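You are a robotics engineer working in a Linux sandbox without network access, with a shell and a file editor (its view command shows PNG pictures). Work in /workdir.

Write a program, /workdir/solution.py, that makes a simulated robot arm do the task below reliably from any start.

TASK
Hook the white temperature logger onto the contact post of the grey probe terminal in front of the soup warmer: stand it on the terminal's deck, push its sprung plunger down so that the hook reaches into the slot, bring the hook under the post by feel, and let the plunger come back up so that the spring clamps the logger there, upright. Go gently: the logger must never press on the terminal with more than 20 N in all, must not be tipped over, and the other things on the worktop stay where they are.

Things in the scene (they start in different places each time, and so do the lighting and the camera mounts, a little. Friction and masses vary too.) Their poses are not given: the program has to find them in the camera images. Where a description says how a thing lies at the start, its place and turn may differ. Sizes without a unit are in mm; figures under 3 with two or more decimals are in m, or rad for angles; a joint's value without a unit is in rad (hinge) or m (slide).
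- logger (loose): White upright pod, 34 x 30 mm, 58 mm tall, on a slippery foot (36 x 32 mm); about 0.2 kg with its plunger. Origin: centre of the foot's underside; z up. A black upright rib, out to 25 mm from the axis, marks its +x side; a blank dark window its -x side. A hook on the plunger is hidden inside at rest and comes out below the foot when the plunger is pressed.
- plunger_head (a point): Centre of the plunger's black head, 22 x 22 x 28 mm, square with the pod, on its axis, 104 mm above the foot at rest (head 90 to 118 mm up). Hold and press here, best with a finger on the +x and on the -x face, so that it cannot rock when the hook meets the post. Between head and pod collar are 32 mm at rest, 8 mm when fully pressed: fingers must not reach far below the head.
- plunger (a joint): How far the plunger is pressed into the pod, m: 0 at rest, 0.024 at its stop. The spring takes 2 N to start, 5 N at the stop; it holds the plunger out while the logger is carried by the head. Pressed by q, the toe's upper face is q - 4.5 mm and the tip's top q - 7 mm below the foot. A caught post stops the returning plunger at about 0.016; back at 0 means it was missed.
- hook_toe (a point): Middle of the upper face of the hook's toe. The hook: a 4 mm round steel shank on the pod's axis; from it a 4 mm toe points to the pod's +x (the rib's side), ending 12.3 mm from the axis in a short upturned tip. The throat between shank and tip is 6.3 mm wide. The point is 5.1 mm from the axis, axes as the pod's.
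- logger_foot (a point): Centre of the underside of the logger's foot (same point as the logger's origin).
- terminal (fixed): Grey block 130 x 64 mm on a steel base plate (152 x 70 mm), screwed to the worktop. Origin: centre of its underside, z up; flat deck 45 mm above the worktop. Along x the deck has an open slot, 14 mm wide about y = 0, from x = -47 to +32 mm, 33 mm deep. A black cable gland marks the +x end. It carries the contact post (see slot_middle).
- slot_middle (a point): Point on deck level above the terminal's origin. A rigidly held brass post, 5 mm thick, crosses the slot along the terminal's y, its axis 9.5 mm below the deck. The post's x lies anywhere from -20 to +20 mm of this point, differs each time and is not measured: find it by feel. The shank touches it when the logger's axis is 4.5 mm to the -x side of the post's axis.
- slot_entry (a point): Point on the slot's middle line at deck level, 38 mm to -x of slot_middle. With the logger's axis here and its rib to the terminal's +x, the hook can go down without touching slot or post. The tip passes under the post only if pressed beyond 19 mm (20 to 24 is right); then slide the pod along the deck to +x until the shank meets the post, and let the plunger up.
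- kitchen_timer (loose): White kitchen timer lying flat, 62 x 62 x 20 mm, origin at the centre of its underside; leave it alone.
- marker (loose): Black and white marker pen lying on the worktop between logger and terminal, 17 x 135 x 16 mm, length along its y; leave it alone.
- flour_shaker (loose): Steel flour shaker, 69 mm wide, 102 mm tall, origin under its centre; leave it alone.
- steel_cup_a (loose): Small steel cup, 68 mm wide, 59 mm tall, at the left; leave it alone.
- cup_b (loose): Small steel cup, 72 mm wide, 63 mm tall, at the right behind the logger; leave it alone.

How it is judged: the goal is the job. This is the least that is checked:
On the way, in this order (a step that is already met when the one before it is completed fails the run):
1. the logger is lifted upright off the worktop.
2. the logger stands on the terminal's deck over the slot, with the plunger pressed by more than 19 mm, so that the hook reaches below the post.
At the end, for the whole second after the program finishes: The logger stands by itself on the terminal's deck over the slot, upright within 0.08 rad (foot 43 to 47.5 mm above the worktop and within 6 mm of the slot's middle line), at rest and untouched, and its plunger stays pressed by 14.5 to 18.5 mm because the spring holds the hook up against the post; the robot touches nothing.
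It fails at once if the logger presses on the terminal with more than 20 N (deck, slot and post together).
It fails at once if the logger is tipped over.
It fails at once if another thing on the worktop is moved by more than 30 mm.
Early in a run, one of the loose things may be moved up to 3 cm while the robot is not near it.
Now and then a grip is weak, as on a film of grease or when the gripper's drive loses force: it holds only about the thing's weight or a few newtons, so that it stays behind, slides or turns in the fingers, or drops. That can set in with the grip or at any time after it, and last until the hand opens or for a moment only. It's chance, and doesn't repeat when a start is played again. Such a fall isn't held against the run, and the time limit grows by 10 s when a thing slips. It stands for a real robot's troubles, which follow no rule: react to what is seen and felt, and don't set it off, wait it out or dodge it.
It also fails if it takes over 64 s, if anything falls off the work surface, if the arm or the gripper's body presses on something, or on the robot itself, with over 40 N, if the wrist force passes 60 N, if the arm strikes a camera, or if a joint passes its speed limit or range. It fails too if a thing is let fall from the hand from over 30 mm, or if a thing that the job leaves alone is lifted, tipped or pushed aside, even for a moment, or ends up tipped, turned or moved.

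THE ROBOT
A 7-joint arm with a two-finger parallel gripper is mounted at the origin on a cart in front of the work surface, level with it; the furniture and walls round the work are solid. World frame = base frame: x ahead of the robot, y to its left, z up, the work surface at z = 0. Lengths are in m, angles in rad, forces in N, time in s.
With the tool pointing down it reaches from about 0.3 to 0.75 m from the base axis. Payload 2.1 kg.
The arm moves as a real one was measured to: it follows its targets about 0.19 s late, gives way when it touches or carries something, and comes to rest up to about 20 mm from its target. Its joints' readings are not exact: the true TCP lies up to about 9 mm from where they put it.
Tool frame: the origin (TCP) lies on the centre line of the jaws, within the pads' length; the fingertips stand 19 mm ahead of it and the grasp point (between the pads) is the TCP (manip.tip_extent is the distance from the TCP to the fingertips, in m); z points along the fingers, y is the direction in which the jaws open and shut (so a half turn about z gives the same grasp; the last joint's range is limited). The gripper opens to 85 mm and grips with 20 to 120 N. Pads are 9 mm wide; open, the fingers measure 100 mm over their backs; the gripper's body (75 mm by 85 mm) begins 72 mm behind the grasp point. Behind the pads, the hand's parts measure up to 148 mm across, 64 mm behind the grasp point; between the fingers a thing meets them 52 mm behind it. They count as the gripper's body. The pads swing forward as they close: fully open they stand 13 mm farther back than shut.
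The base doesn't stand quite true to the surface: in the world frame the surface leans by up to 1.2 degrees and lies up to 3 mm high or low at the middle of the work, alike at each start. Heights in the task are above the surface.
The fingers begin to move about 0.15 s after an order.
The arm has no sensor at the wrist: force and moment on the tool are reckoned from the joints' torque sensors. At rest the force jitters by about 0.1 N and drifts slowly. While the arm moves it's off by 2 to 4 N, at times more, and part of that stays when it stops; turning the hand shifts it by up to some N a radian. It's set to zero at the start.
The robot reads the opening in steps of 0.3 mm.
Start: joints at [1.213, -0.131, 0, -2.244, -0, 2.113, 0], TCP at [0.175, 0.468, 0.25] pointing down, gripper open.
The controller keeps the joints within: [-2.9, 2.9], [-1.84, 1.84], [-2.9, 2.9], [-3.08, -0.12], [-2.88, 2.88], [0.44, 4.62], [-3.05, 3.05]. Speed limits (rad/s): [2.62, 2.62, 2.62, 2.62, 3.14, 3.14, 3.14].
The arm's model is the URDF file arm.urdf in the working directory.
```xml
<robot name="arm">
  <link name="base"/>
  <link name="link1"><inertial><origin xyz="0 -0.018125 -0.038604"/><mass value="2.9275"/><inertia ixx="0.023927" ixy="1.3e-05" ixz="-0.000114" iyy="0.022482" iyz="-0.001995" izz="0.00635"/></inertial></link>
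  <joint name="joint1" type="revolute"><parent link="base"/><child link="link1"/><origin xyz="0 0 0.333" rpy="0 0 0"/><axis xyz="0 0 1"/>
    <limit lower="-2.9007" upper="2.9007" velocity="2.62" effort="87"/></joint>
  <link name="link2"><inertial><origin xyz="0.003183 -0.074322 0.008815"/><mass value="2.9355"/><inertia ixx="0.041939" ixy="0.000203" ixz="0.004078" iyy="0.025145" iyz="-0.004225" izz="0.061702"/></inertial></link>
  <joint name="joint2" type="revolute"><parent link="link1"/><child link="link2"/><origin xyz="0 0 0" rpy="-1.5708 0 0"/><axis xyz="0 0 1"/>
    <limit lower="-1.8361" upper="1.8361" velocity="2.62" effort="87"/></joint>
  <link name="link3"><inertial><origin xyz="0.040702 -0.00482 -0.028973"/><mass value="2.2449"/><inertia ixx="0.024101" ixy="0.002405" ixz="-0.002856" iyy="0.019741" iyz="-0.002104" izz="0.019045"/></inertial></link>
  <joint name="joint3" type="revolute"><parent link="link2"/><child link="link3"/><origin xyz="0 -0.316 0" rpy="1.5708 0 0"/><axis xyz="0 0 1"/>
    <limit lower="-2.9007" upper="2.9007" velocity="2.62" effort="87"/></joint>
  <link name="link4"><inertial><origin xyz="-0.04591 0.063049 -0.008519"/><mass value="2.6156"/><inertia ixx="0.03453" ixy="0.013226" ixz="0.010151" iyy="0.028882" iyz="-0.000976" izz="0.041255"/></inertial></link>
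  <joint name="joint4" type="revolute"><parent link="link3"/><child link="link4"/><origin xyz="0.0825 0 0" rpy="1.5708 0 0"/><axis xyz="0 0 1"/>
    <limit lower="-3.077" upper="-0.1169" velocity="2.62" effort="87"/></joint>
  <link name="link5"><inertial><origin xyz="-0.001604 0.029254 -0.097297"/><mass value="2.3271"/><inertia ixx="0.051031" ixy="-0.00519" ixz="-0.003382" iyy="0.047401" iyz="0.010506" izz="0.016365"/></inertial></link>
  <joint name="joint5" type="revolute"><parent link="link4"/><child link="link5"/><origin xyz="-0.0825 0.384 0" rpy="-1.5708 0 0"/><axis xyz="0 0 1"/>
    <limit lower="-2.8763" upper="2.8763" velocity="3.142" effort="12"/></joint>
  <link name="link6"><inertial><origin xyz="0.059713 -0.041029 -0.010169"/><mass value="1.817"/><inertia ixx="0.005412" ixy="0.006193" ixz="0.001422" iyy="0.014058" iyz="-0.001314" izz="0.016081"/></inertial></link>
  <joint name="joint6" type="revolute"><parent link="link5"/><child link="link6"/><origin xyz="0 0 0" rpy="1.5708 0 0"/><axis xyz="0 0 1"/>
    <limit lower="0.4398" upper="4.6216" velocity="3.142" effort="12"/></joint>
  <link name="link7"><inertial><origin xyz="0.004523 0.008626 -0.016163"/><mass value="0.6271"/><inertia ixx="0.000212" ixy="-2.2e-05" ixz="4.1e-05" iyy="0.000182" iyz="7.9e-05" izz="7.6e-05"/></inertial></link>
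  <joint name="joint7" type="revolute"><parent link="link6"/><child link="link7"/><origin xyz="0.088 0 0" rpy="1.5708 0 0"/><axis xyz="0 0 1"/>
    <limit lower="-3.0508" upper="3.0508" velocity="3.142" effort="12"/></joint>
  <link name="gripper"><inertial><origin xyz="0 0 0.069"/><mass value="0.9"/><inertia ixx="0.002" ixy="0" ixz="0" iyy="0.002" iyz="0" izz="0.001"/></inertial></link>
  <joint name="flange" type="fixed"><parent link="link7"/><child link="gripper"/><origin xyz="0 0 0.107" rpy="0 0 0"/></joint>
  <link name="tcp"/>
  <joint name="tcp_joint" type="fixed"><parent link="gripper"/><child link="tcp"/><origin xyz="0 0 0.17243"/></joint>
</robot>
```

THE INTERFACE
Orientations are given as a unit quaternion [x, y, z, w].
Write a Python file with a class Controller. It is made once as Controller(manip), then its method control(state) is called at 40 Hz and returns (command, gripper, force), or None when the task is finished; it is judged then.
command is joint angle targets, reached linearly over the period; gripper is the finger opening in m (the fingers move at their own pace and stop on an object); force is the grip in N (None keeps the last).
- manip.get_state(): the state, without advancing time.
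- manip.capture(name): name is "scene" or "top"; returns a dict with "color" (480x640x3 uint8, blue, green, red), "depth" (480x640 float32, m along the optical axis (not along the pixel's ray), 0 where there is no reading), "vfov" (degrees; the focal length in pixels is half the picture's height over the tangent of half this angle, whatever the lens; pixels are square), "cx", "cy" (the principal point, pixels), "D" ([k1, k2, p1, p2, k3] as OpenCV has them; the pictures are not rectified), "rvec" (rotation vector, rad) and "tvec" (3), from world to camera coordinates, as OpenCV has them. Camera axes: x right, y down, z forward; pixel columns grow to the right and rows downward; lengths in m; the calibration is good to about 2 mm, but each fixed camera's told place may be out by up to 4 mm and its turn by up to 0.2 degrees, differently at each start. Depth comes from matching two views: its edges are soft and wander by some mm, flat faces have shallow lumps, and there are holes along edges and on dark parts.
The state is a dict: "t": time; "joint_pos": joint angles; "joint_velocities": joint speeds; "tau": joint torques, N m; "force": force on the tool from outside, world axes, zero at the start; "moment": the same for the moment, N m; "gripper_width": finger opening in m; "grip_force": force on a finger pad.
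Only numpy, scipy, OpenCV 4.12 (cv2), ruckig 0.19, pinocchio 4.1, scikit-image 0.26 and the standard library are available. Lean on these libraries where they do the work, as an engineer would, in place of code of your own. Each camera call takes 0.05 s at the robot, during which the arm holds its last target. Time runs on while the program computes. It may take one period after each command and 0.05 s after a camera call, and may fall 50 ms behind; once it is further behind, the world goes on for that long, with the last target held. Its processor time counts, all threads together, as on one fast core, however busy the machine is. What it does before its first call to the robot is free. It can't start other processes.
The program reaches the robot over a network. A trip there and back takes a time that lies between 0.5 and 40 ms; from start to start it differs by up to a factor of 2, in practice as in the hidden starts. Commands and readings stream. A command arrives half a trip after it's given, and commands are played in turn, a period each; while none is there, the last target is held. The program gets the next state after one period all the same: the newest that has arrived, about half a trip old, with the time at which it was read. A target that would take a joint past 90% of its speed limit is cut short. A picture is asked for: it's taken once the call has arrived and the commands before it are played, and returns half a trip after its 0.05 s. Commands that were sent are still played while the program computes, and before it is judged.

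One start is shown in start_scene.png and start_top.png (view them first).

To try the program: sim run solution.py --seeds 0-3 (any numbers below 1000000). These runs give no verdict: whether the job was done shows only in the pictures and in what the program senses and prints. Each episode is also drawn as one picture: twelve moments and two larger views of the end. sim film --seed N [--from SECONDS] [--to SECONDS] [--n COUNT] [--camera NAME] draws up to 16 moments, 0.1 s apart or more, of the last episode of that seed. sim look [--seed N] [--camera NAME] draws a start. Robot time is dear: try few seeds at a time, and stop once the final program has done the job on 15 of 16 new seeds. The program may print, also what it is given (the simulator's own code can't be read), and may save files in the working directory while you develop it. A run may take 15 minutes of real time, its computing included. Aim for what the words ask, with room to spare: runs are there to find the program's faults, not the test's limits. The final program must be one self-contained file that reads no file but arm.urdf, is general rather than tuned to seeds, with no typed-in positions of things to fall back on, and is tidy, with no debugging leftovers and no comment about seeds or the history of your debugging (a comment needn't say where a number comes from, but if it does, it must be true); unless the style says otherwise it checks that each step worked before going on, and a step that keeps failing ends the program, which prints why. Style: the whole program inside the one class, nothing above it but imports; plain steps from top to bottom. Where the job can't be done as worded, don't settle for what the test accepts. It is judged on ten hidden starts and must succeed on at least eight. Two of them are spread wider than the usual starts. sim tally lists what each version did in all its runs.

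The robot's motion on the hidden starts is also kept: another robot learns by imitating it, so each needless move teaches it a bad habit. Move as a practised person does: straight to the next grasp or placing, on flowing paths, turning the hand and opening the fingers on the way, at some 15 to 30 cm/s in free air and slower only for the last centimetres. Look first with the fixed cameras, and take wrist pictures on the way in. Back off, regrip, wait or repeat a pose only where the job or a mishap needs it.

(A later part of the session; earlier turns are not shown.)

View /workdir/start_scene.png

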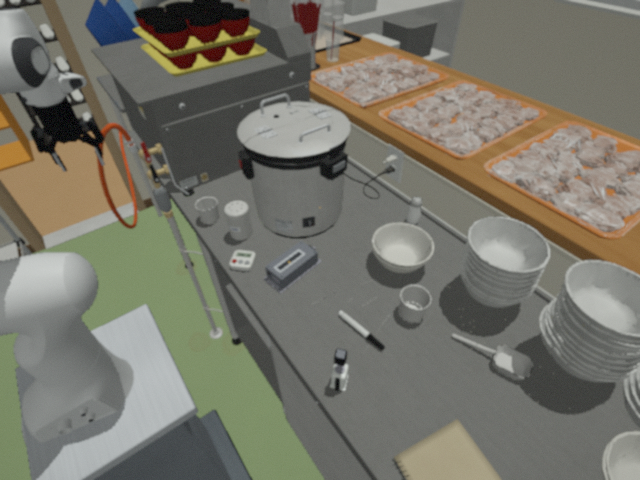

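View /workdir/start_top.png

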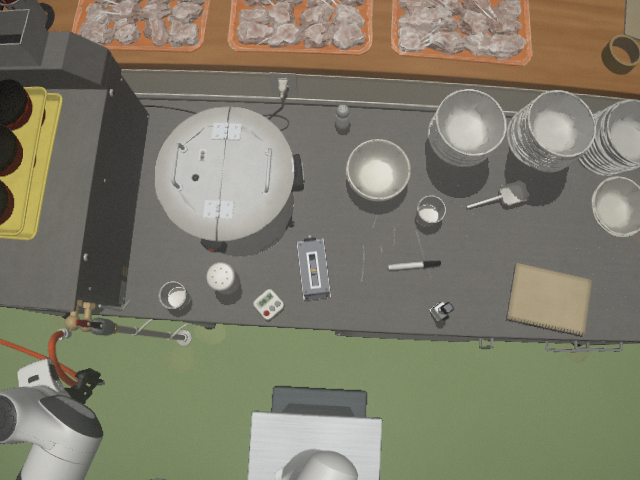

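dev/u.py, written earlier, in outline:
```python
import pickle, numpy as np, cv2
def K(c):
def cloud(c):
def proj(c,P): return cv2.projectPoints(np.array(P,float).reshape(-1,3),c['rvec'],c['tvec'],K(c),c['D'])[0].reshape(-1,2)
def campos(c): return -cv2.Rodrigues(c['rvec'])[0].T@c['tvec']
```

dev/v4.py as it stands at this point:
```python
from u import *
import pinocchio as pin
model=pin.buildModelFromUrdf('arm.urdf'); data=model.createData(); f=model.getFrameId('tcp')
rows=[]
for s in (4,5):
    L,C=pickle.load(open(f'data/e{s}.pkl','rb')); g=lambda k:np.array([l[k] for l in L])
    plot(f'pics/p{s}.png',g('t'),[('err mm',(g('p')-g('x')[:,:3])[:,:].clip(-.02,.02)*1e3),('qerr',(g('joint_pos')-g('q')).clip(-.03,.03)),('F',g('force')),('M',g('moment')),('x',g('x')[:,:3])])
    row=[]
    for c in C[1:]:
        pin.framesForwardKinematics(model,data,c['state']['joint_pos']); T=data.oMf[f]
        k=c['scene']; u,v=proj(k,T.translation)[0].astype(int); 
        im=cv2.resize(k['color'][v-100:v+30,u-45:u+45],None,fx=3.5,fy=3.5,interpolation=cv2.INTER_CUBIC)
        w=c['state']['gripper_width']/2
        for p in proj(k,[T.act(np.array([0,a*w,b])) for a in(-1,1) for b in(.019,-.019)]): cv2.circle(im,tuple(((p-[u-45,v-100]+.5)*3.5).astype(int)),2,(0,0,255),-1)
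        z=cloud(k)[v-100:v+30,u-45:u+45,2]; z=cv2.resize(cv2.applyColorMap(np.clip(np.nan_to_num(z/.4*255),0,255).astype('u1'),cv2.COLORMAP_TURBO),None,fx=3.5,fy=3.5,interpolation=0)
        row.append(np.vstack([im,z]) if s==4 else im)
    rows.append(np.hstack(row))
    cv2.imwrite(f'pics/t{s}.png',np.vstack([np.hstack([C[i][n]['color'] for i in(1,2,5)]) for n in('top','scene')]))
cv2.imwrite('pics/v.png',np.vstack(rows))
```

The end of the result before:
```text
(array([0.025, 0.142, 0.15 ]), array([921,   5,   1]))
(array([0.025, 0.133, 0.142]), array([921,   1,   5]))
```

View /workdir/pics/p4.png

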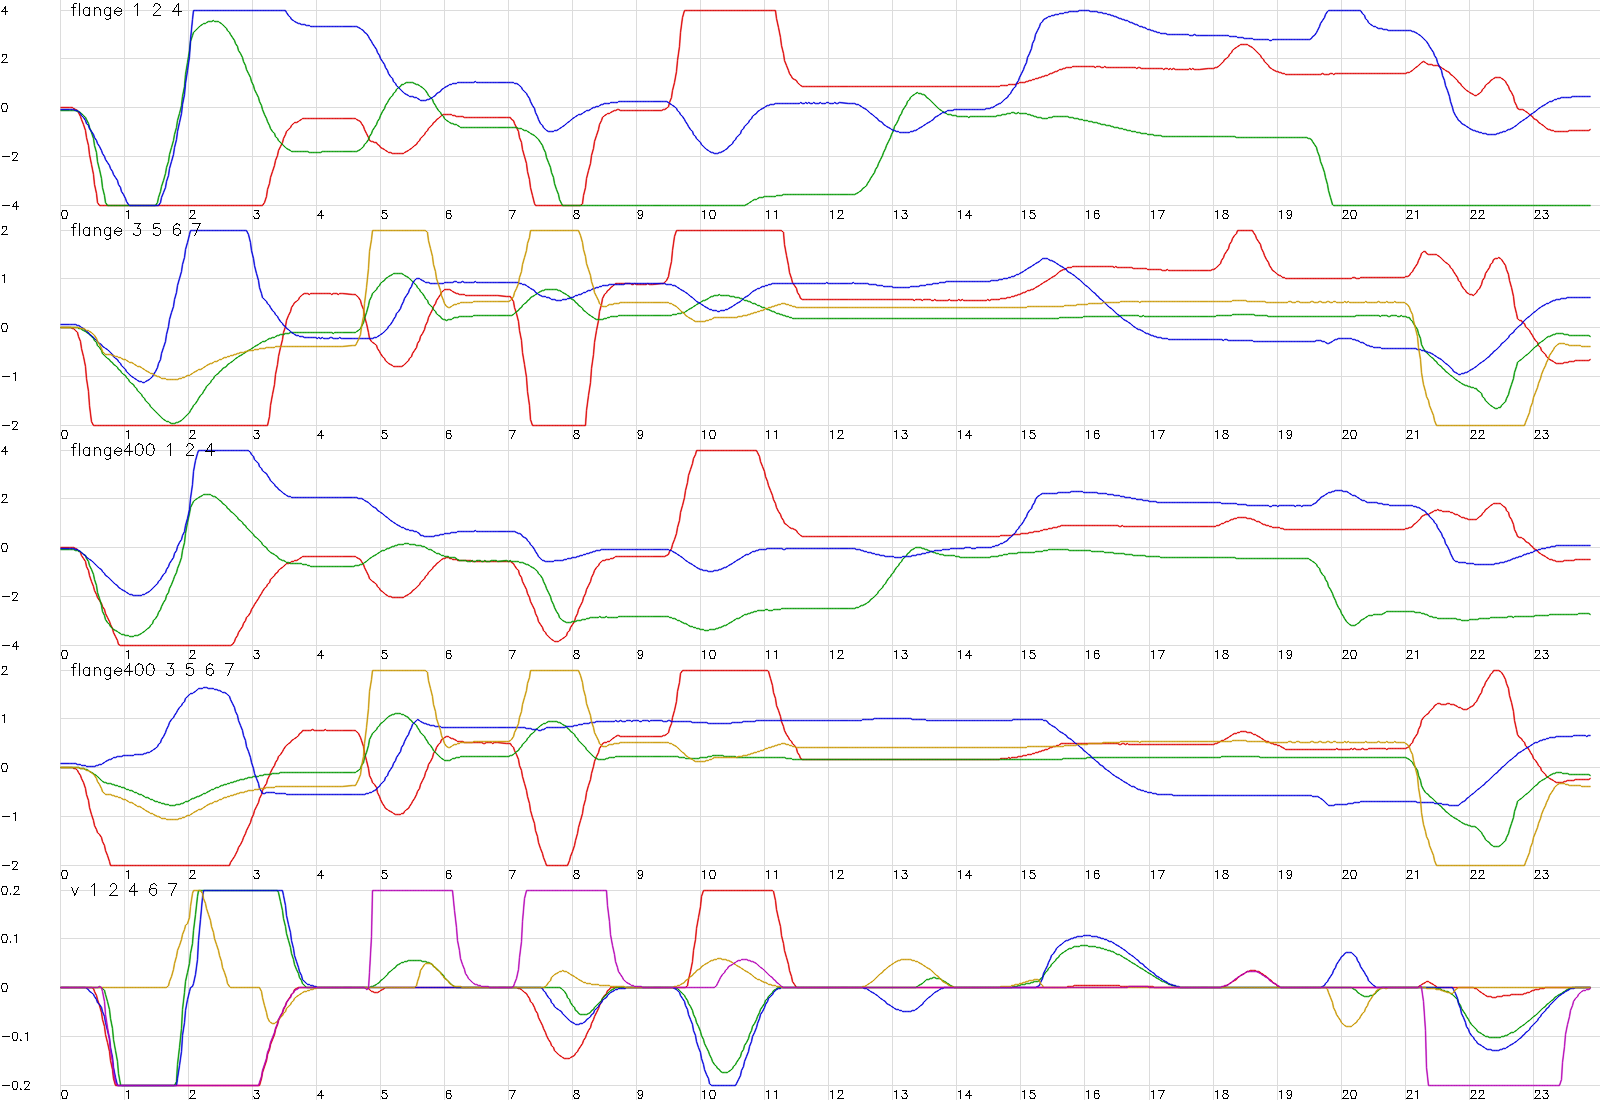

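```bash
cd /workdir; cat > dev/id.py <<'E'
from u import *
import pinocchio as pin
from scipy.signal import savgol_filter as sg
from scipy.optimize import least_squares
np.set_printoptions(precision=3,suppress=True,linewidth=150)
model=pin.buildModelFromUrdf('arm.urdf'); data=model.createData(); f=model.getFrameId('tcp'); fg=model.getFrameId('gripper')
for s in (4,5):
  for fr in (fg,f):
    L,C=pickle.load(open(f'data/e{s}.pkl','rb')); g=lambda k:np.array([l[k] for l in L])
    t,q,qd,v=g('t'),g('joint_pos'),g('q'),g('joint_velocities')
    v=sg(q,7,3,1,.025,axis=0); a=sg(q,11,3,2,.025,axis=0)
    J=np.array([pin.computeFrameJacobian(model,data,x,fr,pin.LOCAL_WORLD_ALIGNED) for x in q])
    I=np.array([pin.rnea(model,data,q[i],v[i],a[i])-pin.computeGeneralizedGravity(model,data,q[i]) for i in range(len(t))])
    A=np.einsum('nki,nkj->nij',J[:,:3],J[:,:3]);B=np.einsum('nki,nkj->nij',J[:,3:],J[:,3:])
    Kq=np.array([40,30,50,25,35,25,10.]); m=abs(v)>.008
    def tau(p):
        e=np.array([np.interp(t-p[0],t,qd[:,j]) for j in range(7)]).T-q
        return np.einsum('nij,nj->ni',p[1]*A+p[2]*B,e)+Kq*e-np.einsum('nij,nj->ni',p[3]*A+p[4]*B,v)-p[5:12]*v-I-p[26]*a
    def res(p): return np.r_[(tau(p)-p[12:19]*np.sign(v)-p[19:26])[m],.01*p[19:26]]
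    r=least_squares(res,np.r_[.05,400,15,37,2,4,6,5,5,3,2,1,np.ones(7)*.5,np.zeros(7),.1],loss='soft_l1',f_scale=.05,x_scale='jac'); p=r.x
    print(s,fr,r.cost,p[:5],'\n D',p[5:12],'\n Fc',p[12:19],'\n bias',p[19:26],p[26])
    r=tau(p)
    if fr==fg: plot(f'pics/p{s}.png',t,[('1 2 4',r[:,[0,1,3]]),('3 5 6 7',r[:,[2,4,5,6]]),('v 1 2 4 6 7',v[:,[0,1,3,5,6]].clip(-.2,.2))],H=300)
E
python3 dev/id.py
```

View /workdir/pics/p4.png

```text
4 17 5.4568709263286825 [  0.105 290.419  11.315  24.956   1.517] 
 D [ 5.181  6.346  2.762  5.47  34.095  1.853  0.996] 
 Fc [ 0.632  1.005  0.559  0.847 76.782  0.797  0.388] 
 bias [ 0.072 -1.198  0.166  0.638 -0.     0.075  0.053] 0.03400983514799881
4 19 8.38166649084453 [  0.082 126.789   0.504  14.932   0.151] 
 D [ 5.619  5.738  3.682  5.662 61.222  4.298  1.329] 
 Fc [  0.439   0.648  -0.193   0.773 535.528   0.684   0.192] 
 bias [ 0.051 -0.658  0.185  0.311 -0.    -0.042  0.031] 0.045078789332308106
5 17 5.449667342267909 [  0.105 290.458  11.312  24.934   1.517] 
 D [  5.191   6.349   2.53    5.476 382.779   1.857   0.997] 
 Fc [  0.633   1.005   0.569   0.847 128.966   0.797   0.388] 
 bias [ 0.072 -1.198  0.165  0.638 -0.     0.075  0.053] 0.034166307758873665
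5 19 8.408630445955291 [  0.082 126.54    0.511  14.747   0.152] 
 D [   5.653    5.739    2.44     5.69  -143.757    4.325    1.331] 
 Fc [ 0.441  0.647 -0.155  0.773 28.103  0.682  0.193] 
 bias [ 0.053 -0.657  0.182  0.31   0.    -0.042  0.031] 0.04538637120321227
```

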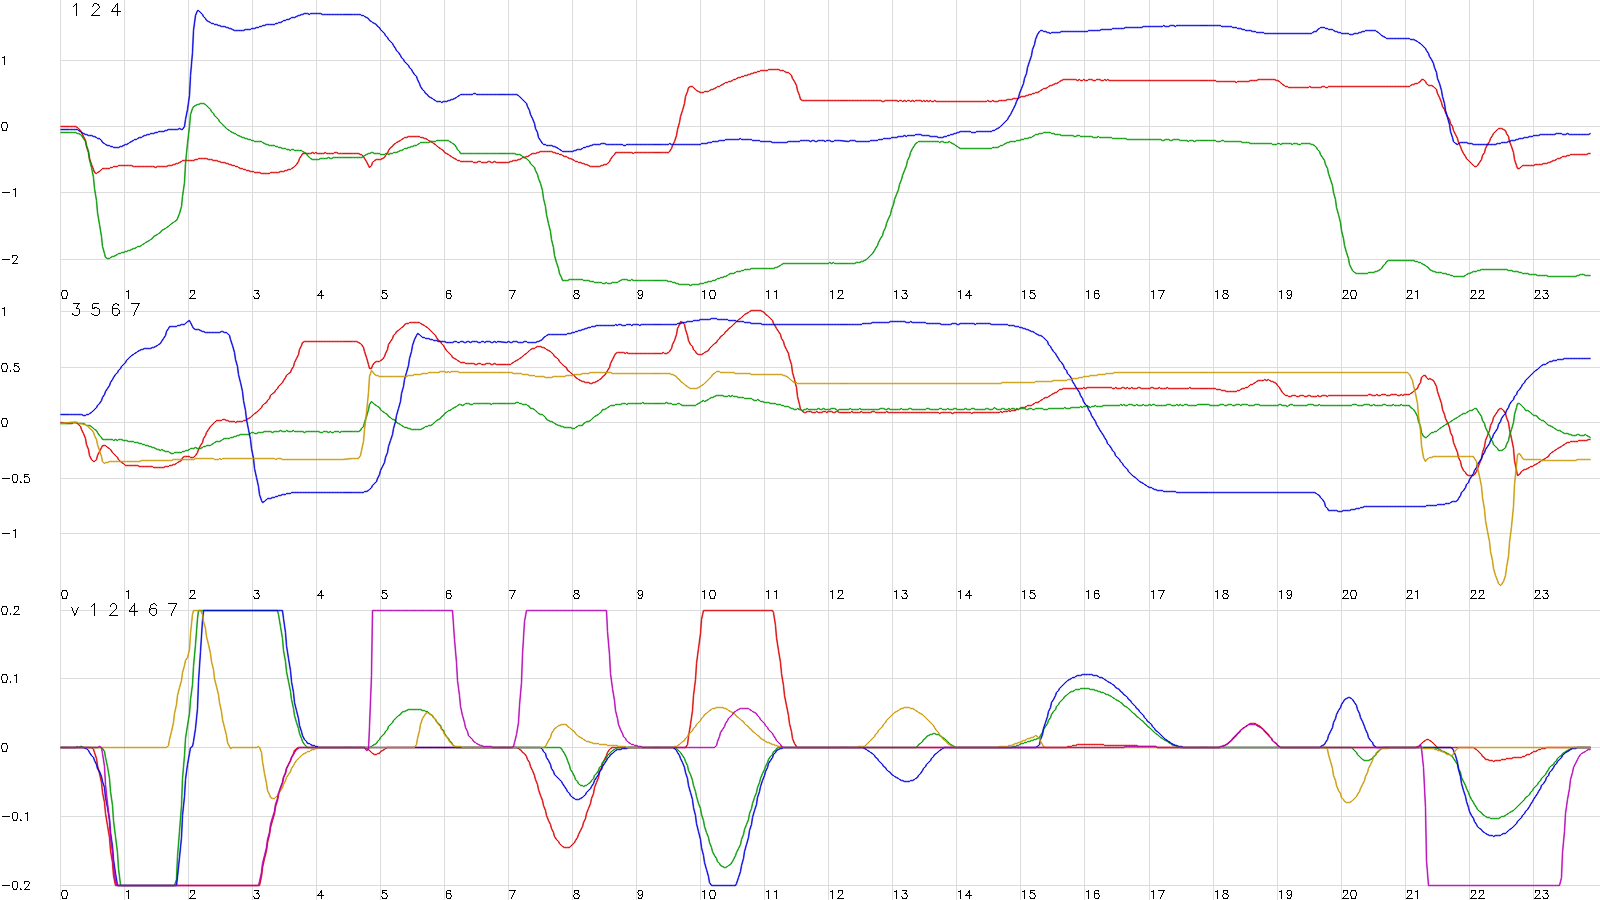

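```bash
cd /workdir; cat > dev/v5.py <<'E'
from u import *
import pinocchio as pin
model=pin.buildModelFromUrdf('arm.urdf'); data=model.createData(); f=model.getFrameId('tcp')
cols=[(0,0,220),(0,150,0),(220,0,0),(0,150,200),(180,0,180),(160,160,0),(0,0,0)]
out=[]
for s in (4,5):
    L,C=pickle.load(open(f'data/e{s}.pkl','rb'))
    S=2.2
    ims=[np.full((460,380,3),255,'u1') for i in range(10)]
    for k,c in enumerate(C[1:]):
        pin.framesForwardKinematics(model,data,c['state']['joint_pos']); T=data.oMf[f]
        P=(cloud(c['scene']).reshape(-1,3)-T.translation)@T.rotation*1e3; P=P[(np.hypot(P[:,0],P[:,1])<90)&(P[:,2]<25)&(P[:,2]>-230)]
        def dr(im,a,b): 
            for x,y in zip(a,b): cv2.circle(im,(int(190+x*S),int(230+y*S)),1,cols[k],-1)
        if k<4: dr(ims[0],P[:,1],P[:,2]+80); dr(ims[1],P[:,0],P[:,2]+80)
        for i,(a,b) in enumerate([(-10,20),(-50,-30),(-85,-70),(-110,-95),(-130,-115),(-150,-135),(-170,-155),(-195,-175)]):
            m=(P[:,2]>a)&(P[:,2]<b)&((k<4)|(i>2)); dr(ims[2+i],P[m,1],P[m,0]); cv2.putText(ims[2+i],str((a,b)),(5,20),0,.6,(0,0,0))
    for im in ims:
        for g in range(-100,101,20): cv2.line(im,(int(190+g*S),0),(int(190+g*S),460),(200,)*3 if g else (0,0,0)); cv2.line(im,(0,int(230+g*S)),(380,int(230+g*S)),(200,)*3 if g else (0,0,0))
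    cv2.imwrite(f'pics/t{s}.png',np.vstack([np.hstack(ims[:5]),np.hstack(ims[5:])]))
E
python3 dev/v5.py
```

View /workdir/pics/t4.png

View /workdir/pics/t5.png

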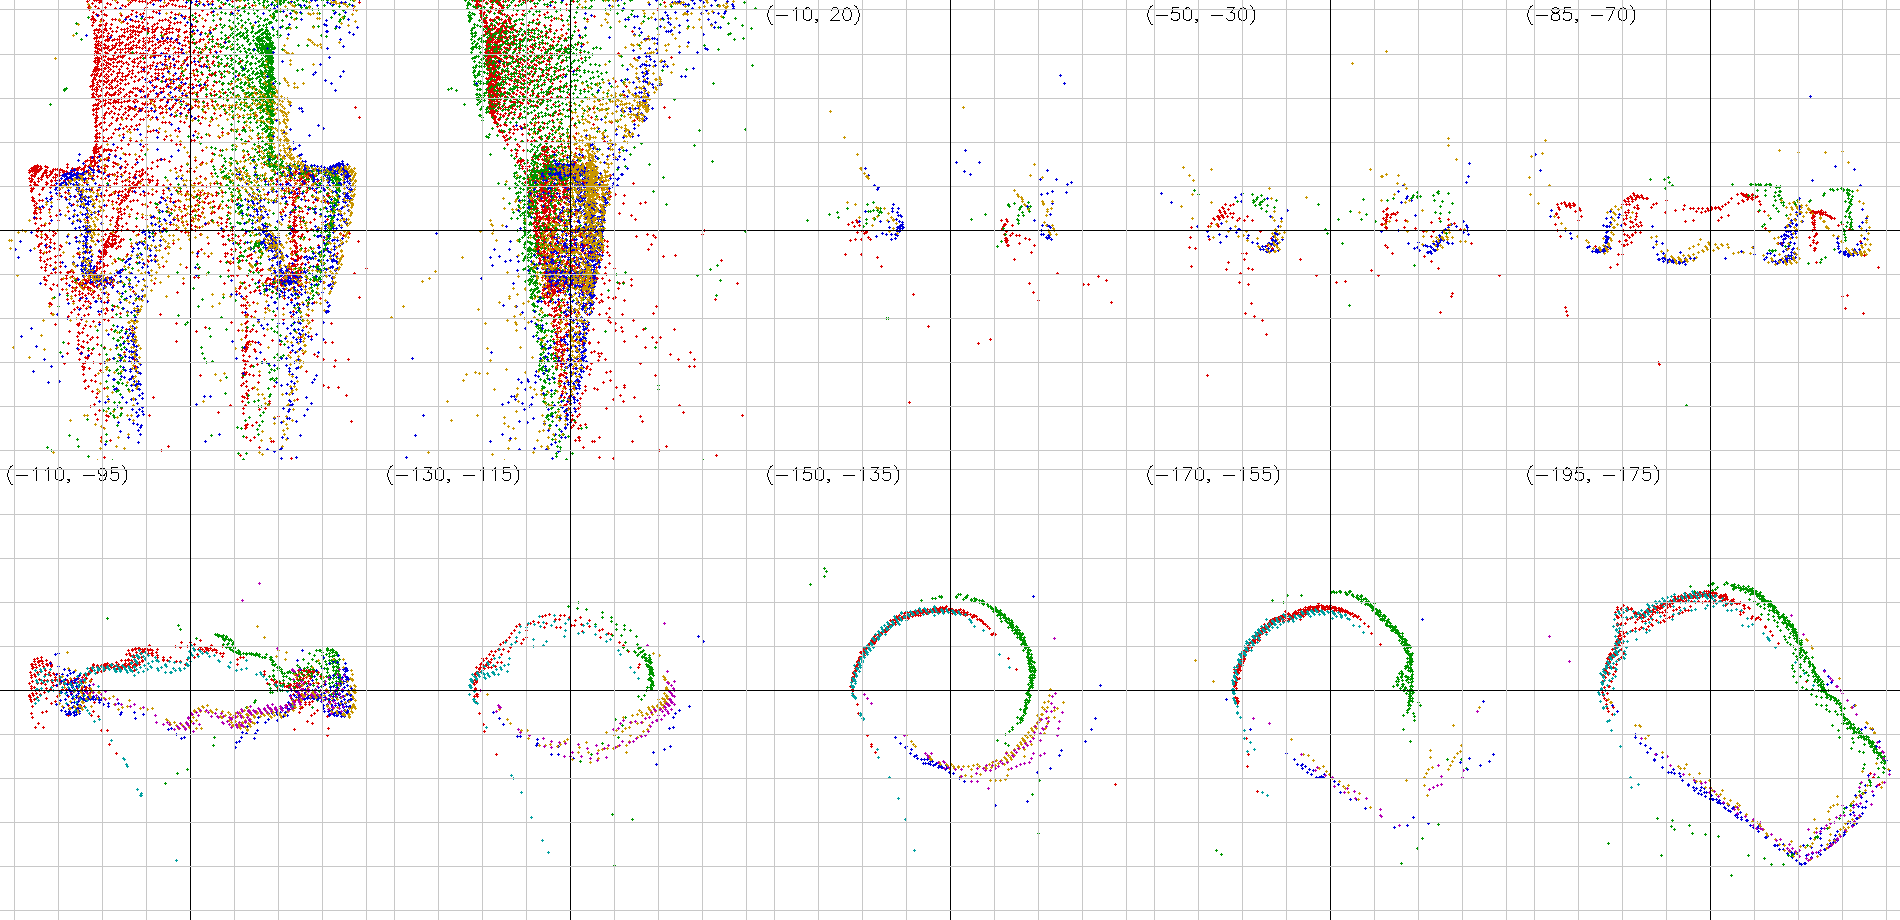

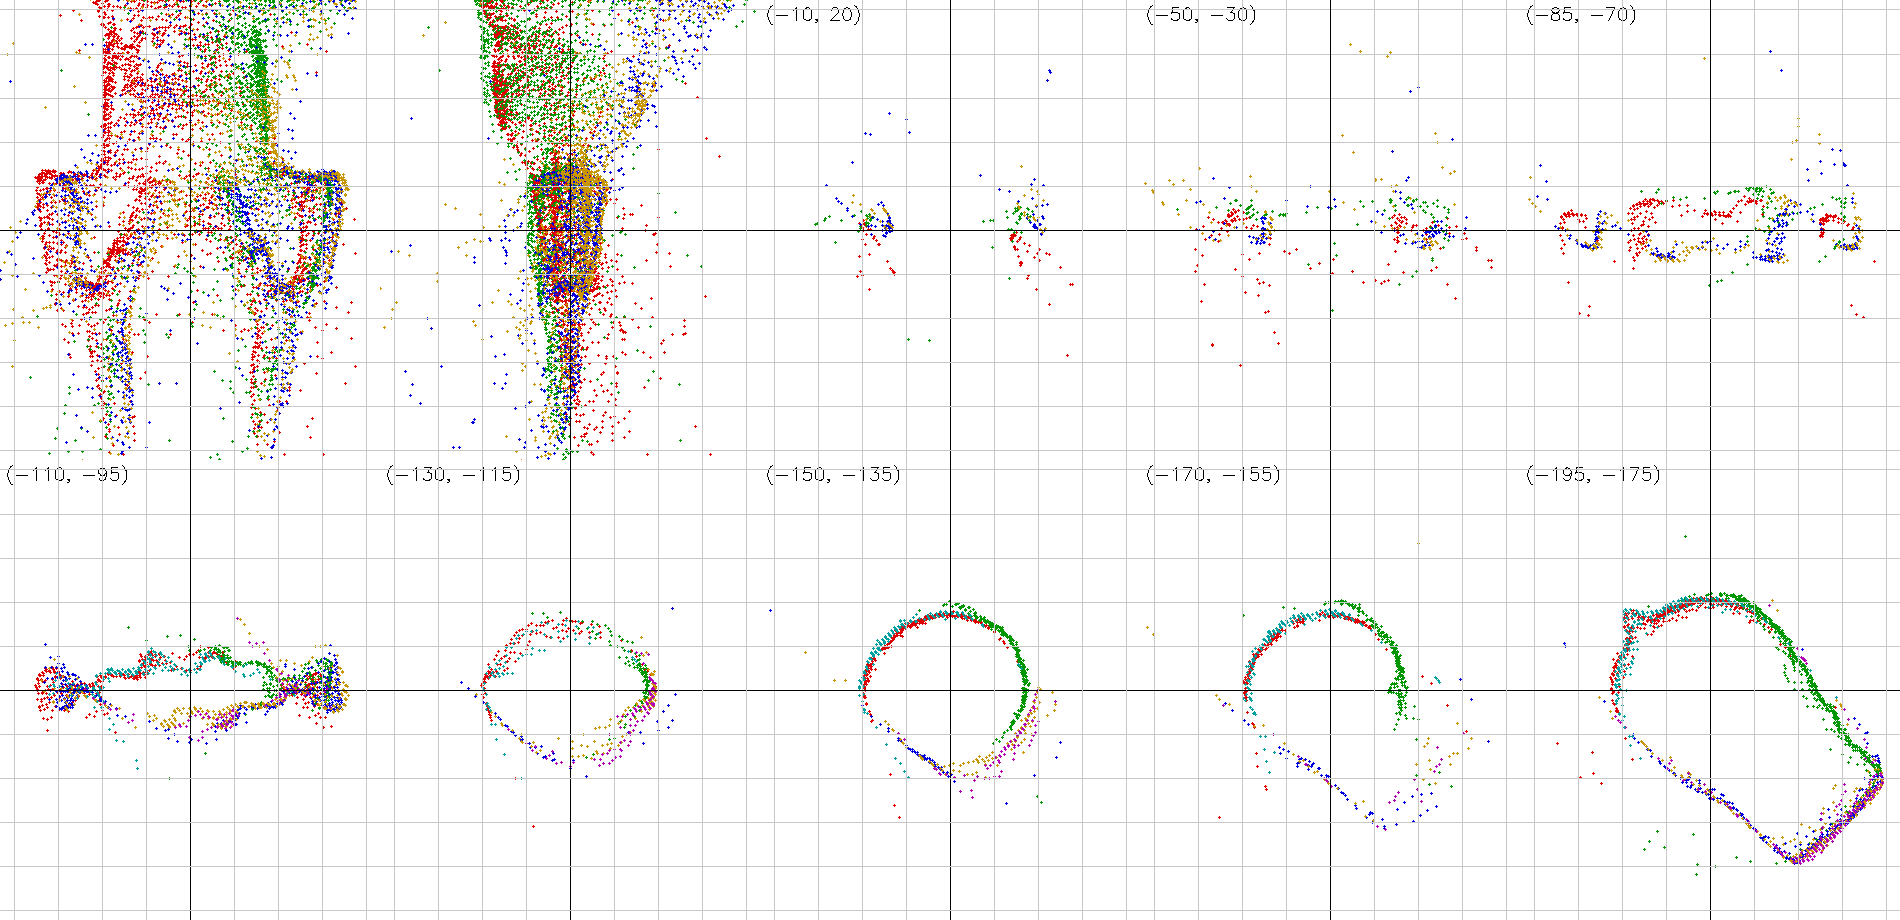

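```bash
cd /workdir; cat > dev/per.py <<'E'
from u import *
from scipy import ndimage as ni
from scipy.optimize import least_squares
from scipy.spatial.transform import Rotation as Ro
import itertools,time
np.set_printoptions(precision=3,suppress=True,linewidth=150)
CORN=np.array(list(itertools.product((0,1),repeat=3)))
FACES=[(0,0,[0,1,3,2]),(0,1,[4,5,7,6]),(1,0,[0,1,5,4]),(1,1,[2,3,7,6]),(2,1,[1,3,7,5])]
def view(c,name):
    P=cloud(c); Q=P[::4,::4].reshape(-1,3); r=np.hypot(Q[:,0],Q[:,1]); Q=Q[(abs(Q[:,2])<.02)&(r>.3)&(r<.8)&(Q[:,0]>.2)&(abs(Q[:,1])<.45)]
    for it in range(4):
        A=np.c_[Q[:,:2],np.ones(len(Q))]; co=np.linalg.lstsq(A,Q[:,2],rcond=None)[0]; r=A@co-Q[:,2]; Q=Q[abs(r)<2.2*r.std()]
    return dict(c=c,P=P,co=co,H=P[...,2]-P[...,:2]@co[:2]-co[2],g=c['color'].astype('f4').mean(2),eye=campos(c),blur={'top':.45,'scene':.9}[name])
def frame(v,x,y,yaw,h=0):
    n=np.r_[-v['co'][:2],1]; return (Ro.from_rotvec(np.cross([0,0,1],n))*Ro.from_euler('z',yaw)).as_matrix(),np.array([x,y,v['co']@[x,y,1]+h])
def render(v,boxes,R,p,roi,sh,S=6):
    lo=np.array([b[1] for b in boxes]).reshape(-1,3,2)*1e-3
    V=lo[:,np.arange(3),CORN]; uv=proj(v['c'],V@R.T+p).reshape(-1,8,2)
    uv=np.round(((uv-roi[:2]+.5)*S-.5)*16).astype('i4'); e=(v['eye']-p)@R
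    im=np.full((roi[3]*S,roi[2]*S),sh[0],'f4')
    for i in sorted(range(len(boxes)),key=lambda i:(boxes[i][0],lo[i,:2].mean(1)@e[:2])):
        for ax,side,idx in FACES:
            if (e[ax]>lo[i,ax,side])==side: cv2.fillConvexPoly(im,uv[i,idx],float(sh[boxes[i][2][ax]]),8,4)
    return cv2.GaussianBlur(cv2.resize(im,tuple(roi[2:]),interpolation=cv2.INTER_AREA),(5,5),v['blur'])
def logger(g):
    D,T,G,X,Y=1,2,3,4,5
    return [(0,(-18,18,-16,16,0,g[0]),(X,Y,T)),(1,(-17+g[11],17-g[11],-15+g[11],15-g[11],g[0],g[1]),(X,Y,T)),(1,(17,25,-g[2],g[2],g[3],g[4]),(D,D,D)),(1,(-17.5,-17,-g[5],g[5],g[6],g[7]),(D,D,D)),
      (2,(-g[8],g[8],-g[8],g[8],g[1],58),(6,6,G)),(3,(-g[9],g[9],-g[9],g[9],58,90),(6,6,6)),(4,(-11+g[12],11-g[12],-11+g[12],11-g[12],90,118-g[13]),(D,D,D)),(5,(-g[10],g[10],-g[10],g[10],118,118),(G,G,G))]
G0=np.array([4,55,4,8,45,11,32,46,10,4,8,0,0,0.]); SH=np.array([1,.22,1.7,1.1,1,1,.8])
def starts():
    for s in range(4):
        d=pickle.load(open(f'data/s{s}.pkl','rb')); yield {n:view(d[n+'0'],n) for n in('top','scene')}
    for s in (4,5):
        d=pickle.load(open(f'data/e{s}.pkl','rb'))[1][0]; yield {n:view(d[n],n) for n in('top','scene')}
if __name__=='__main__':
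  items=[]
  for vs in starts():
    cost=[];pos=[]
    for n,v in vs.items():
        P=v['P']; m=(v['H']>.09)&(v['H']<.13)&(P[...,0]>.3)&(P[...,0]<.68)&(P[...,1]<-.05)&(P[...,1]>-.45)
        l,_=ni.label(m); k=np.argmax(np.bincount(l.ravel())[1:])+1; p=np.median(P[l==k],0)
        uv=proj(v['c'],[[p[0]+a,p[1]+b,z] for a in(-.025,.025) for b in(-.025,.025) for z in(0,.12)]); lo=uv.min(0).astype(int); roi=np.r_[lo,uv.max(0).astype(int)-lo]
        im=v['g'][roi[1]-4:roi[1]+roi[3]+4,roi[0]-4:roi[0]+roi[2]+4]; bg=np.median(im); im=im/bg
        c=[];t=time.time()
        for yaw in np.arange(36)*np.pi/18:
            r=render(v,logger(G0),*frame(v,*p[:2],yaw),roi,SH); c.append(cv2.matchTemplate(im,r,cv2.TM_SQDIFF).min())
        cost.append(np.array(c)-min(c)); pos.append((v,p,roi,im[4:-4,4:-4]))
        print(n,p,np.argmin(c)*10,(time.time()-t)/36,np.round(cost[-1]).astype(int))
    yaw=np.argmin(sum(cost))*np.pi/18
    for v,p,roi,im in pos: items.append([v,roi,im,np.r_[p[:2]*1e3,yaw*25,SH*10]])
  def res(it,x,g): v,roi,im,_=it; return (render(v,logger(g),*frame(v,x[0]*1e-3,x[1]*1e-3,x[2]/25),roi,x[3:]/10)-im).ravel()
  def fit(f,x,h=.5): return least_squares(lambda d:f(x+d),x*0,jac=lambda d:np.array([(f(x+d+e)-f(x+d-e))/(2*h) for e in np.eye(len(x))*h]).T,loss='cauchy',f_scale=.15,max_nfev=15).x+x
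  g=G0.copy()
  for k in range(5):
    for it in items: it[3]=fit(lambda x:np.r_[res(it,x,g),.03*(x[3:]-SH*10)],it[3])
    g=fit(lambda g:np.concatenate([res(it,it[3],g) for it in items]),g); print(g)
    for n in(0,1):
        def f(b):
            for it in items[n::2]: it[0]['blur']=b[0]
            return np.concatenate([res(it,it[3],g) for it in items[n::2]])
        b=fit(f,np.array([items[n][0]['blur']]),.03); f(b); print(b)
  out=[]
  for it in items:
    x=it[3]; print(x[:2],np.degrees(x[2]/25).round(1),x[3:]/10); r=res(it,x,g).reshape(it[2].shape)
    o=np.zeros((180,50),'f4'); a=np.vstack([it[2],it[2]+r,1+r])[:180,:50]; o[:a.shape[0],:a.shape[1]]=a; out.append(o)
  cv2.imwrite('pics/v.png',cv2.resize(np.hstack(out)*120,None,fx=3.2,fy=5,interpolation=0))
E
time python3 dev/per.py
```

View /workdir/pics/v.png

```text
top [ 0.532 -0.196  0.117] 180 0.0007907483312818739 [14 17 30 43 54 62 53 45 40 35 38 46 55 61 58 49 34 14  0  2 17 33 45 48 33 25 20 20 25 34 44 50 47 35 27 18]
scene [ 0.522 -0.204  0.114] 190 0.0007623897658454047 [ 8  9 12 17 22 28 34 33 30 26 24 22 23 26 28 28 22 12  2  0  2 15 31 38 42 41 39 37 36 35 33 31 27 21 14 10]
top [ 0.624 -0.229  0.104] 30 0.0006456441349453396 [31 21  7  0  7 18 30 34 34 31 24 16 15 19 24 32 38 39 36 30 23 21 22 30 37 36 36 31 22 14 13 16 23 30 33 34]
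scene [ 0.624 -0.239  0.111] 30 0.0007779995600382487 [23 13  4  0  8 20 30 37 39 35 25 19 17 25 33 39 42 42 38 30 22 16 23 39 56 69 70 66 57 48 40 32 31 33 33 30]
top [ 0.625 -0.322  0.106] 110 0.0006024705039130317 [30 25 23 25 33 43 48 54 50 32 15  0  2 19 35 50 47 41 33 27 23 23 26 29 30 34 32 26 15 11 15 21 28 34 38 36]
scene [ 0.618 -0.326  0.111] 110 0.0007676283518473307 [32 30 28 28 32 35 37 36 32 21  9  0  2 10 21 33 47 54 49 39 31 28 37 47 50 46 41 38 31 24 19 19 21 25 30 33]
top [ 0.483 -0.3    0.115] 90 0.0006184842851426867 [23 28 34 46 51 49 42 23  7  0 14 31 47 52 55 51 42 34 33 37 41 49 50 45 39 25 12 12 20 26 38 41 42 37 27 20]
scene [ 0.477 -0.305  0.116] 90 0.0007782446013556586 [17 23 28 34 37 33 24 11  1  0  6 17 34 55 57 57 53 49 48 49 51 56 54 48 39 31 27 28 31 35 42 46 39 29 20 16]
top [ 0.483 -0.181  0.108] 350 0.0006818771362304688 [ 6 21 33 41 44 39 30 21 18 23 31 40 43 40 34 21 13 10 15 27 37 44 45 38 26 16 14 15 22 30 35 35 30 17  5  0]
scene [ 0.481 -0.19   0.117] 350 0.000797516769833035 [ 5 11 17 19 19 17 16 16 15 15 17 17 19 19 21 21 21 22 25 27 29 30 29 22 24 25 28 32 35 35 31 25 15  7  1  0]
top [ 0.46  -0.272  0.115] 260 0.0006392730606926812 [16 29 42 49 48 38 25 13  7 14 25 37 47 49 42 33 24 20 26 36 47 56 52 38 22  7  0 10 23 33 39 41 34 24 12  8]
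scene [ 0.461 -0.277  0.115] 260 0.0008513530095418295 [35 47 57 62 57 43 32 22 18 23 34 46 59 65 65 63 59 60 65 72 78 82 79 60 29  4  0 12 32 52 67 69 56 43 31 29]
[ 6.544 52.75   3.916  6.796 47.751 11.044 32.008 45.316  8.446  4.835  8.112  0.62   0.881  0.571]
[0.475]
[0.964]
[ 6.528 52.261  3.79   6.829 47.687 10.797 32.158 44.668  8.169  4.847  8.244  0.74   1.055  0.24 ]
[0.505]
[0.988]
[ 6.528 52.261  3.79   6.829 47.687 10.797 32.158 44.668  8.169  4.847  8.244  0.74   1.055  0.24 ]
[0.531]
[1.006]
[ 6.554 52.125  3.732  6.812 47.656 10.773 32.186 44.585  8.03   4.94   8.303  0.783  1.1    0.181]
[0.538]
[1.005]
[ 7.044 51.907  3.636  6.615 47.438 10.762 32.339 44.023  7.916  5.023  8.347  0.812  1.138 -0.203]
[0.544]
[1.01]
[ 529.709 -197.779] 186.4 [0.99  0.209 1.799 1.076 0.849 1.161 1.612]
[ 525.946 -197.795] 189.1 [0.982 0.409 1.509 1.044 1.092 0.998 0.92 ]
[ 624.686 -232.989] 28.7 [0.989 0.261 1.354 1.107 0.889 0.788 0.506]
[ 628.394 -236.801] 28.0 [0.974 0.219 1.59  1.07  1.028 1.301 0.879]
[ 625.373 -325.011] 113.7 [0.992 0.181 1.837 1.06  1.09  0.584 1.318]
[ 620.581 -321.748] 111.2 [ 0.982  0.226  1.677  1.121 -0.272  1.029  0.954]
[ 481.522 -303.906] 86.4 [ 1.001  0.184  1.828  1.315  0.814  0.848 -1.099]
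[ 480.305 -301.842] 83.8 [1.    0.284 1.639 1.154 0.937 1.006 0.639]
[ 479.998 -182.917] 350.0 [0.993 0.171 1.564 1.117 0.82  0.662 0.566]
[ 481.205 -184.687] 350.4 [1.002 0.384 1.451 1.025 0.906 0.929 0.73 ]
[ 459.475 -272.163] 260.1 [0.994 0.162 1.655 1.193 0.561 0.733 0.31 ]
[ 462.656 -273.441] 258.4 [0.998 0.223 1.608 1.1   1.02  0.857 0.701]
[ WARN:0@10.749] global loadsave.cpp:1063 imwrite_ Unsupported depth image for selected encoder is fallbacked to CV_8U.

real	0m11.023s
user	0m30.073s
sys	0m0.271s
```

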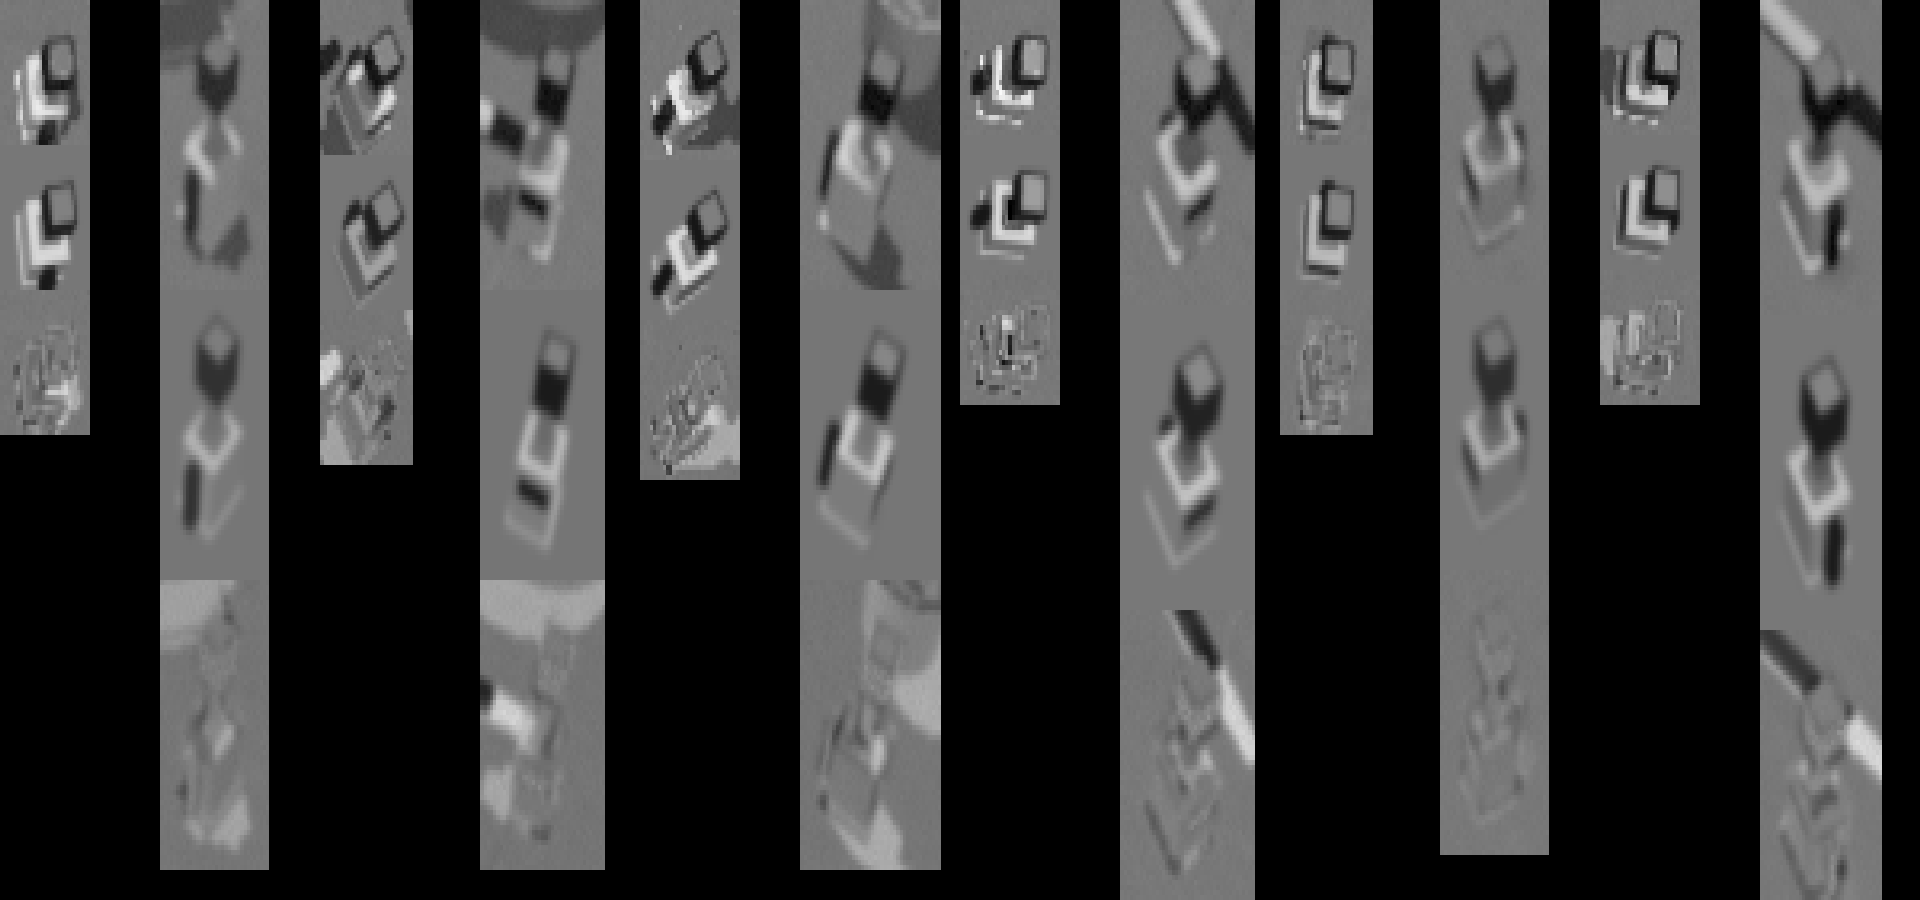

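```bash
cd /workdir; cat > dev/per2.py <<'E'
from per import *
def term(g): return [(0,(-47-g[0],32+g[1],-7-g[2],7+g[2],45,45),(1,1,1)),(1,(-47,32,-7,7,45,45),(2,2,2))]
def fit(f,x,h=.5): return least_squares(lambda d:f(x+d),x*0,jac=lambda d:np.array([(f(x+d+e)-f(x+d-e))/(2*h) for e in np.eye(len(x))*h]).T,loss='cauchy',f_scale=.15,max_nfev=15).x+x
items=[]
for vs in starts():
  for n,v in vs.items():
    v['blur']={'top':.54,'scene':1.}[n]
    P=v['P']; H=cv2.medianBlur(np.nan_to_num(v['H']).astype('f4'),3); r=np.hypot(P[...,0],P[...,1])
    m=((abs(H-.045)<.01)&(r>.3)&(r<.8)).astype('u1'); m=cv2.morphologyEx(m,cv2.MORPH_OPEN,np.ones((3,3)))
    l,N=ni.label(m); c=[]
    for k in np.where(np.bincount(l.ravel())>250)[0][1:]:
        (x,y),(a,b),ang=cv2.minAreaRect((P[l==k][:,:2]*1e3).astype('f4'))
        if a<b: a,b,ang=b,a,ang+90
        c.append((abs(a-135)+abs(b-64),x,y,a,b,ang,(l==k).sum()))
    c.sort(); print(n,np.array(c[:2]).round(1).tolist())
    _,x,y,a,b,ang,_=c[0]; ang=np.radians((ang+90)%180-90)
    R,p=frame(v,x*1e-3,y*1e-3,ang); uv=proj(v['c'],np.array([[-.064,-.024,.045],[.05,-.024,.045],[.05,.024,.045],[-.064,.024,.045]])@R.T+p); lo=uv.min(0).astype(int); roi=np.r_[lo,uv.max(0).astype(int)-lo+1]
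    mk=cv2.fillConvexPoly(np.zeros(roi[[3,2]],'u1'),(uv-lo).round().astype('i4'),1)>0
    im=v['g'][roi[1]:roi[1]+roi[3],roi[0]:roi[0]+roi[2]]; im=im/np.median(im[mk])
    items.append([v,roi,im,np.r_[x,y,ang*50,10,16,4],mk,(x,y,np.degrees(ang))])
def res(it,x,g): v,roi,im=it[:3]; return ((render(v,term(g),*frame(v,x[0]*1e-3,x[1]*1e-3,x[2]/50),roi,x[3:]/10)-im)*it[4]).ravel()
g=np.array([5,5,5.])
for k in range(3):
    for it in items: it[3]=fit(lambda x:res(it,x,g),it[3])
    g=fit(lambda g:np.concatenate([res(it,it[3],g) for it in items]),g); print(g)
out=[]
for it in items:
    x=it[3]; print(x[:2],np.degrees(x[2]/50).round(1),x[3:]/10,np.array(it[5])); r=res(it,x,g).reshape(it[2].shape)
    o=np.zeros((180,66),'f4'); a=np.vstack([it[2],it[2]+r,1+r])[:180,:66]; o[:a.shape[0],:a.shape[1]]=a; out.append(o)
cv2.imwrite('pics/v.png',cv2.resize(np.hstack(out)*120,None,fx=2.5,fy=2.5,interpolation=0).clip(0,255).astype('u1'))
E
python3 dev/per2.py
```

View /workdir/pics/v.png

```text
top [[10.2, 561.2, -68.6, 144.4, 63.3, 152.9, 1131.0]]
scene [[10.2, 554.6, -66.4, 132.7, 72.0, 152.6, 1073.0], [86.1, 602.0, 127.3, 219.4, 62.3, 148.5, 362.0]]
top [[1.9, 566.6, -3.4, 134.5, 65.4, 25.7, 1071.0]]
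scene [[6.3, 570.1, -7.0, 134.7, 70.0, 25.6, 887.0], [39.6, 424.7, 417.4, 99.6, 59.9, 67.6, 255.0]]
top [[2.5, 522.1, -124.1, 133.1, 63.4, 155.6, 968.0]]
scene [[9.7, 517.2, -116.7, 134.9, 73.5, 156.6, 1162.0], [81.4, 593.1, 134.2, 212.3, 59.9, 144.8, 328.0]]
top [[7.3, 516.1, -106.3, 130.2, 61.6, 6.8, 951.0]]
scene [[9.5, 515.7, -103.3, 138.2, 70.3, 4.8, 1161.0], [45.2, 424.3, 394.7, 92.8, 61.1, 73.6, 257.0]]
top [[6.8, 642.3, 11.2, 132.8, 59.3, 155.8, 927.0]]
scene [[10.6, 644.2, 15.0, 133.4, 73.0, 156.4, 867.0]]
top [[3.7, 553.5, -49.1, 133.4, 61.9, 168.9, 949.0]]
scene [[9.4, 557.8, -46.0, 136.2, 72.2, 167.3, 1077.0], [81.2, 594.1, 131.3, 206.6, 54.4, 143.1, 342.0]]
[5.178 4.862 5.402]
[5.317 4.998 5.586]
[5.4   5.024 5.679]
[558.154 -66.705] -27.8 [0.993 1.818 0.607] [561.157 -68.591 -27.125]
[553.825 -67.54 ] -27.8 [0.975 1.695 0.655] [554.584 -66.359 -27.365]
[565.568  -3.253] 25.8 [0.996 1.518 0.575] [566.563  -3.388  25.651]
[569.445  -7.454] 25.7 [0.984 1.5   0.649] [570.142  -7.017  25.635]
[ 519.43  -121.808] -23.3 [1.    1.644 0.545] [ 522.131 -124.07   -24.395]
[ 514.321 -118.562] -23.3 [0.976 1.53  0.549] [ 517.22  -116.716  -23.443]
[ 514.882 -107.247] 4.5 [0.996 1.368 0.907] [ 516.061 -106.307    6.833]
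[ 513.445 -105.216] 4.8 [0.984 1.421 0.549] [ 515.75  -103.336    4.831]
[642.833  13.715] -24.2 [0.989 1.59  0.684] [642.344  11.236 -24.195]
[642.127  12.471] -23.6 [0.967 1.713 0.617] [644.195  15.045 -23.625]
[553.163 -47.722] -12.3 [0.992 1.479 0.678] [553.493 -49.092 -11.142]
[555.889 -47.327] -12.3 [0.98  1.649 0.55 ] [557.816 -45.953 -12.679]
```

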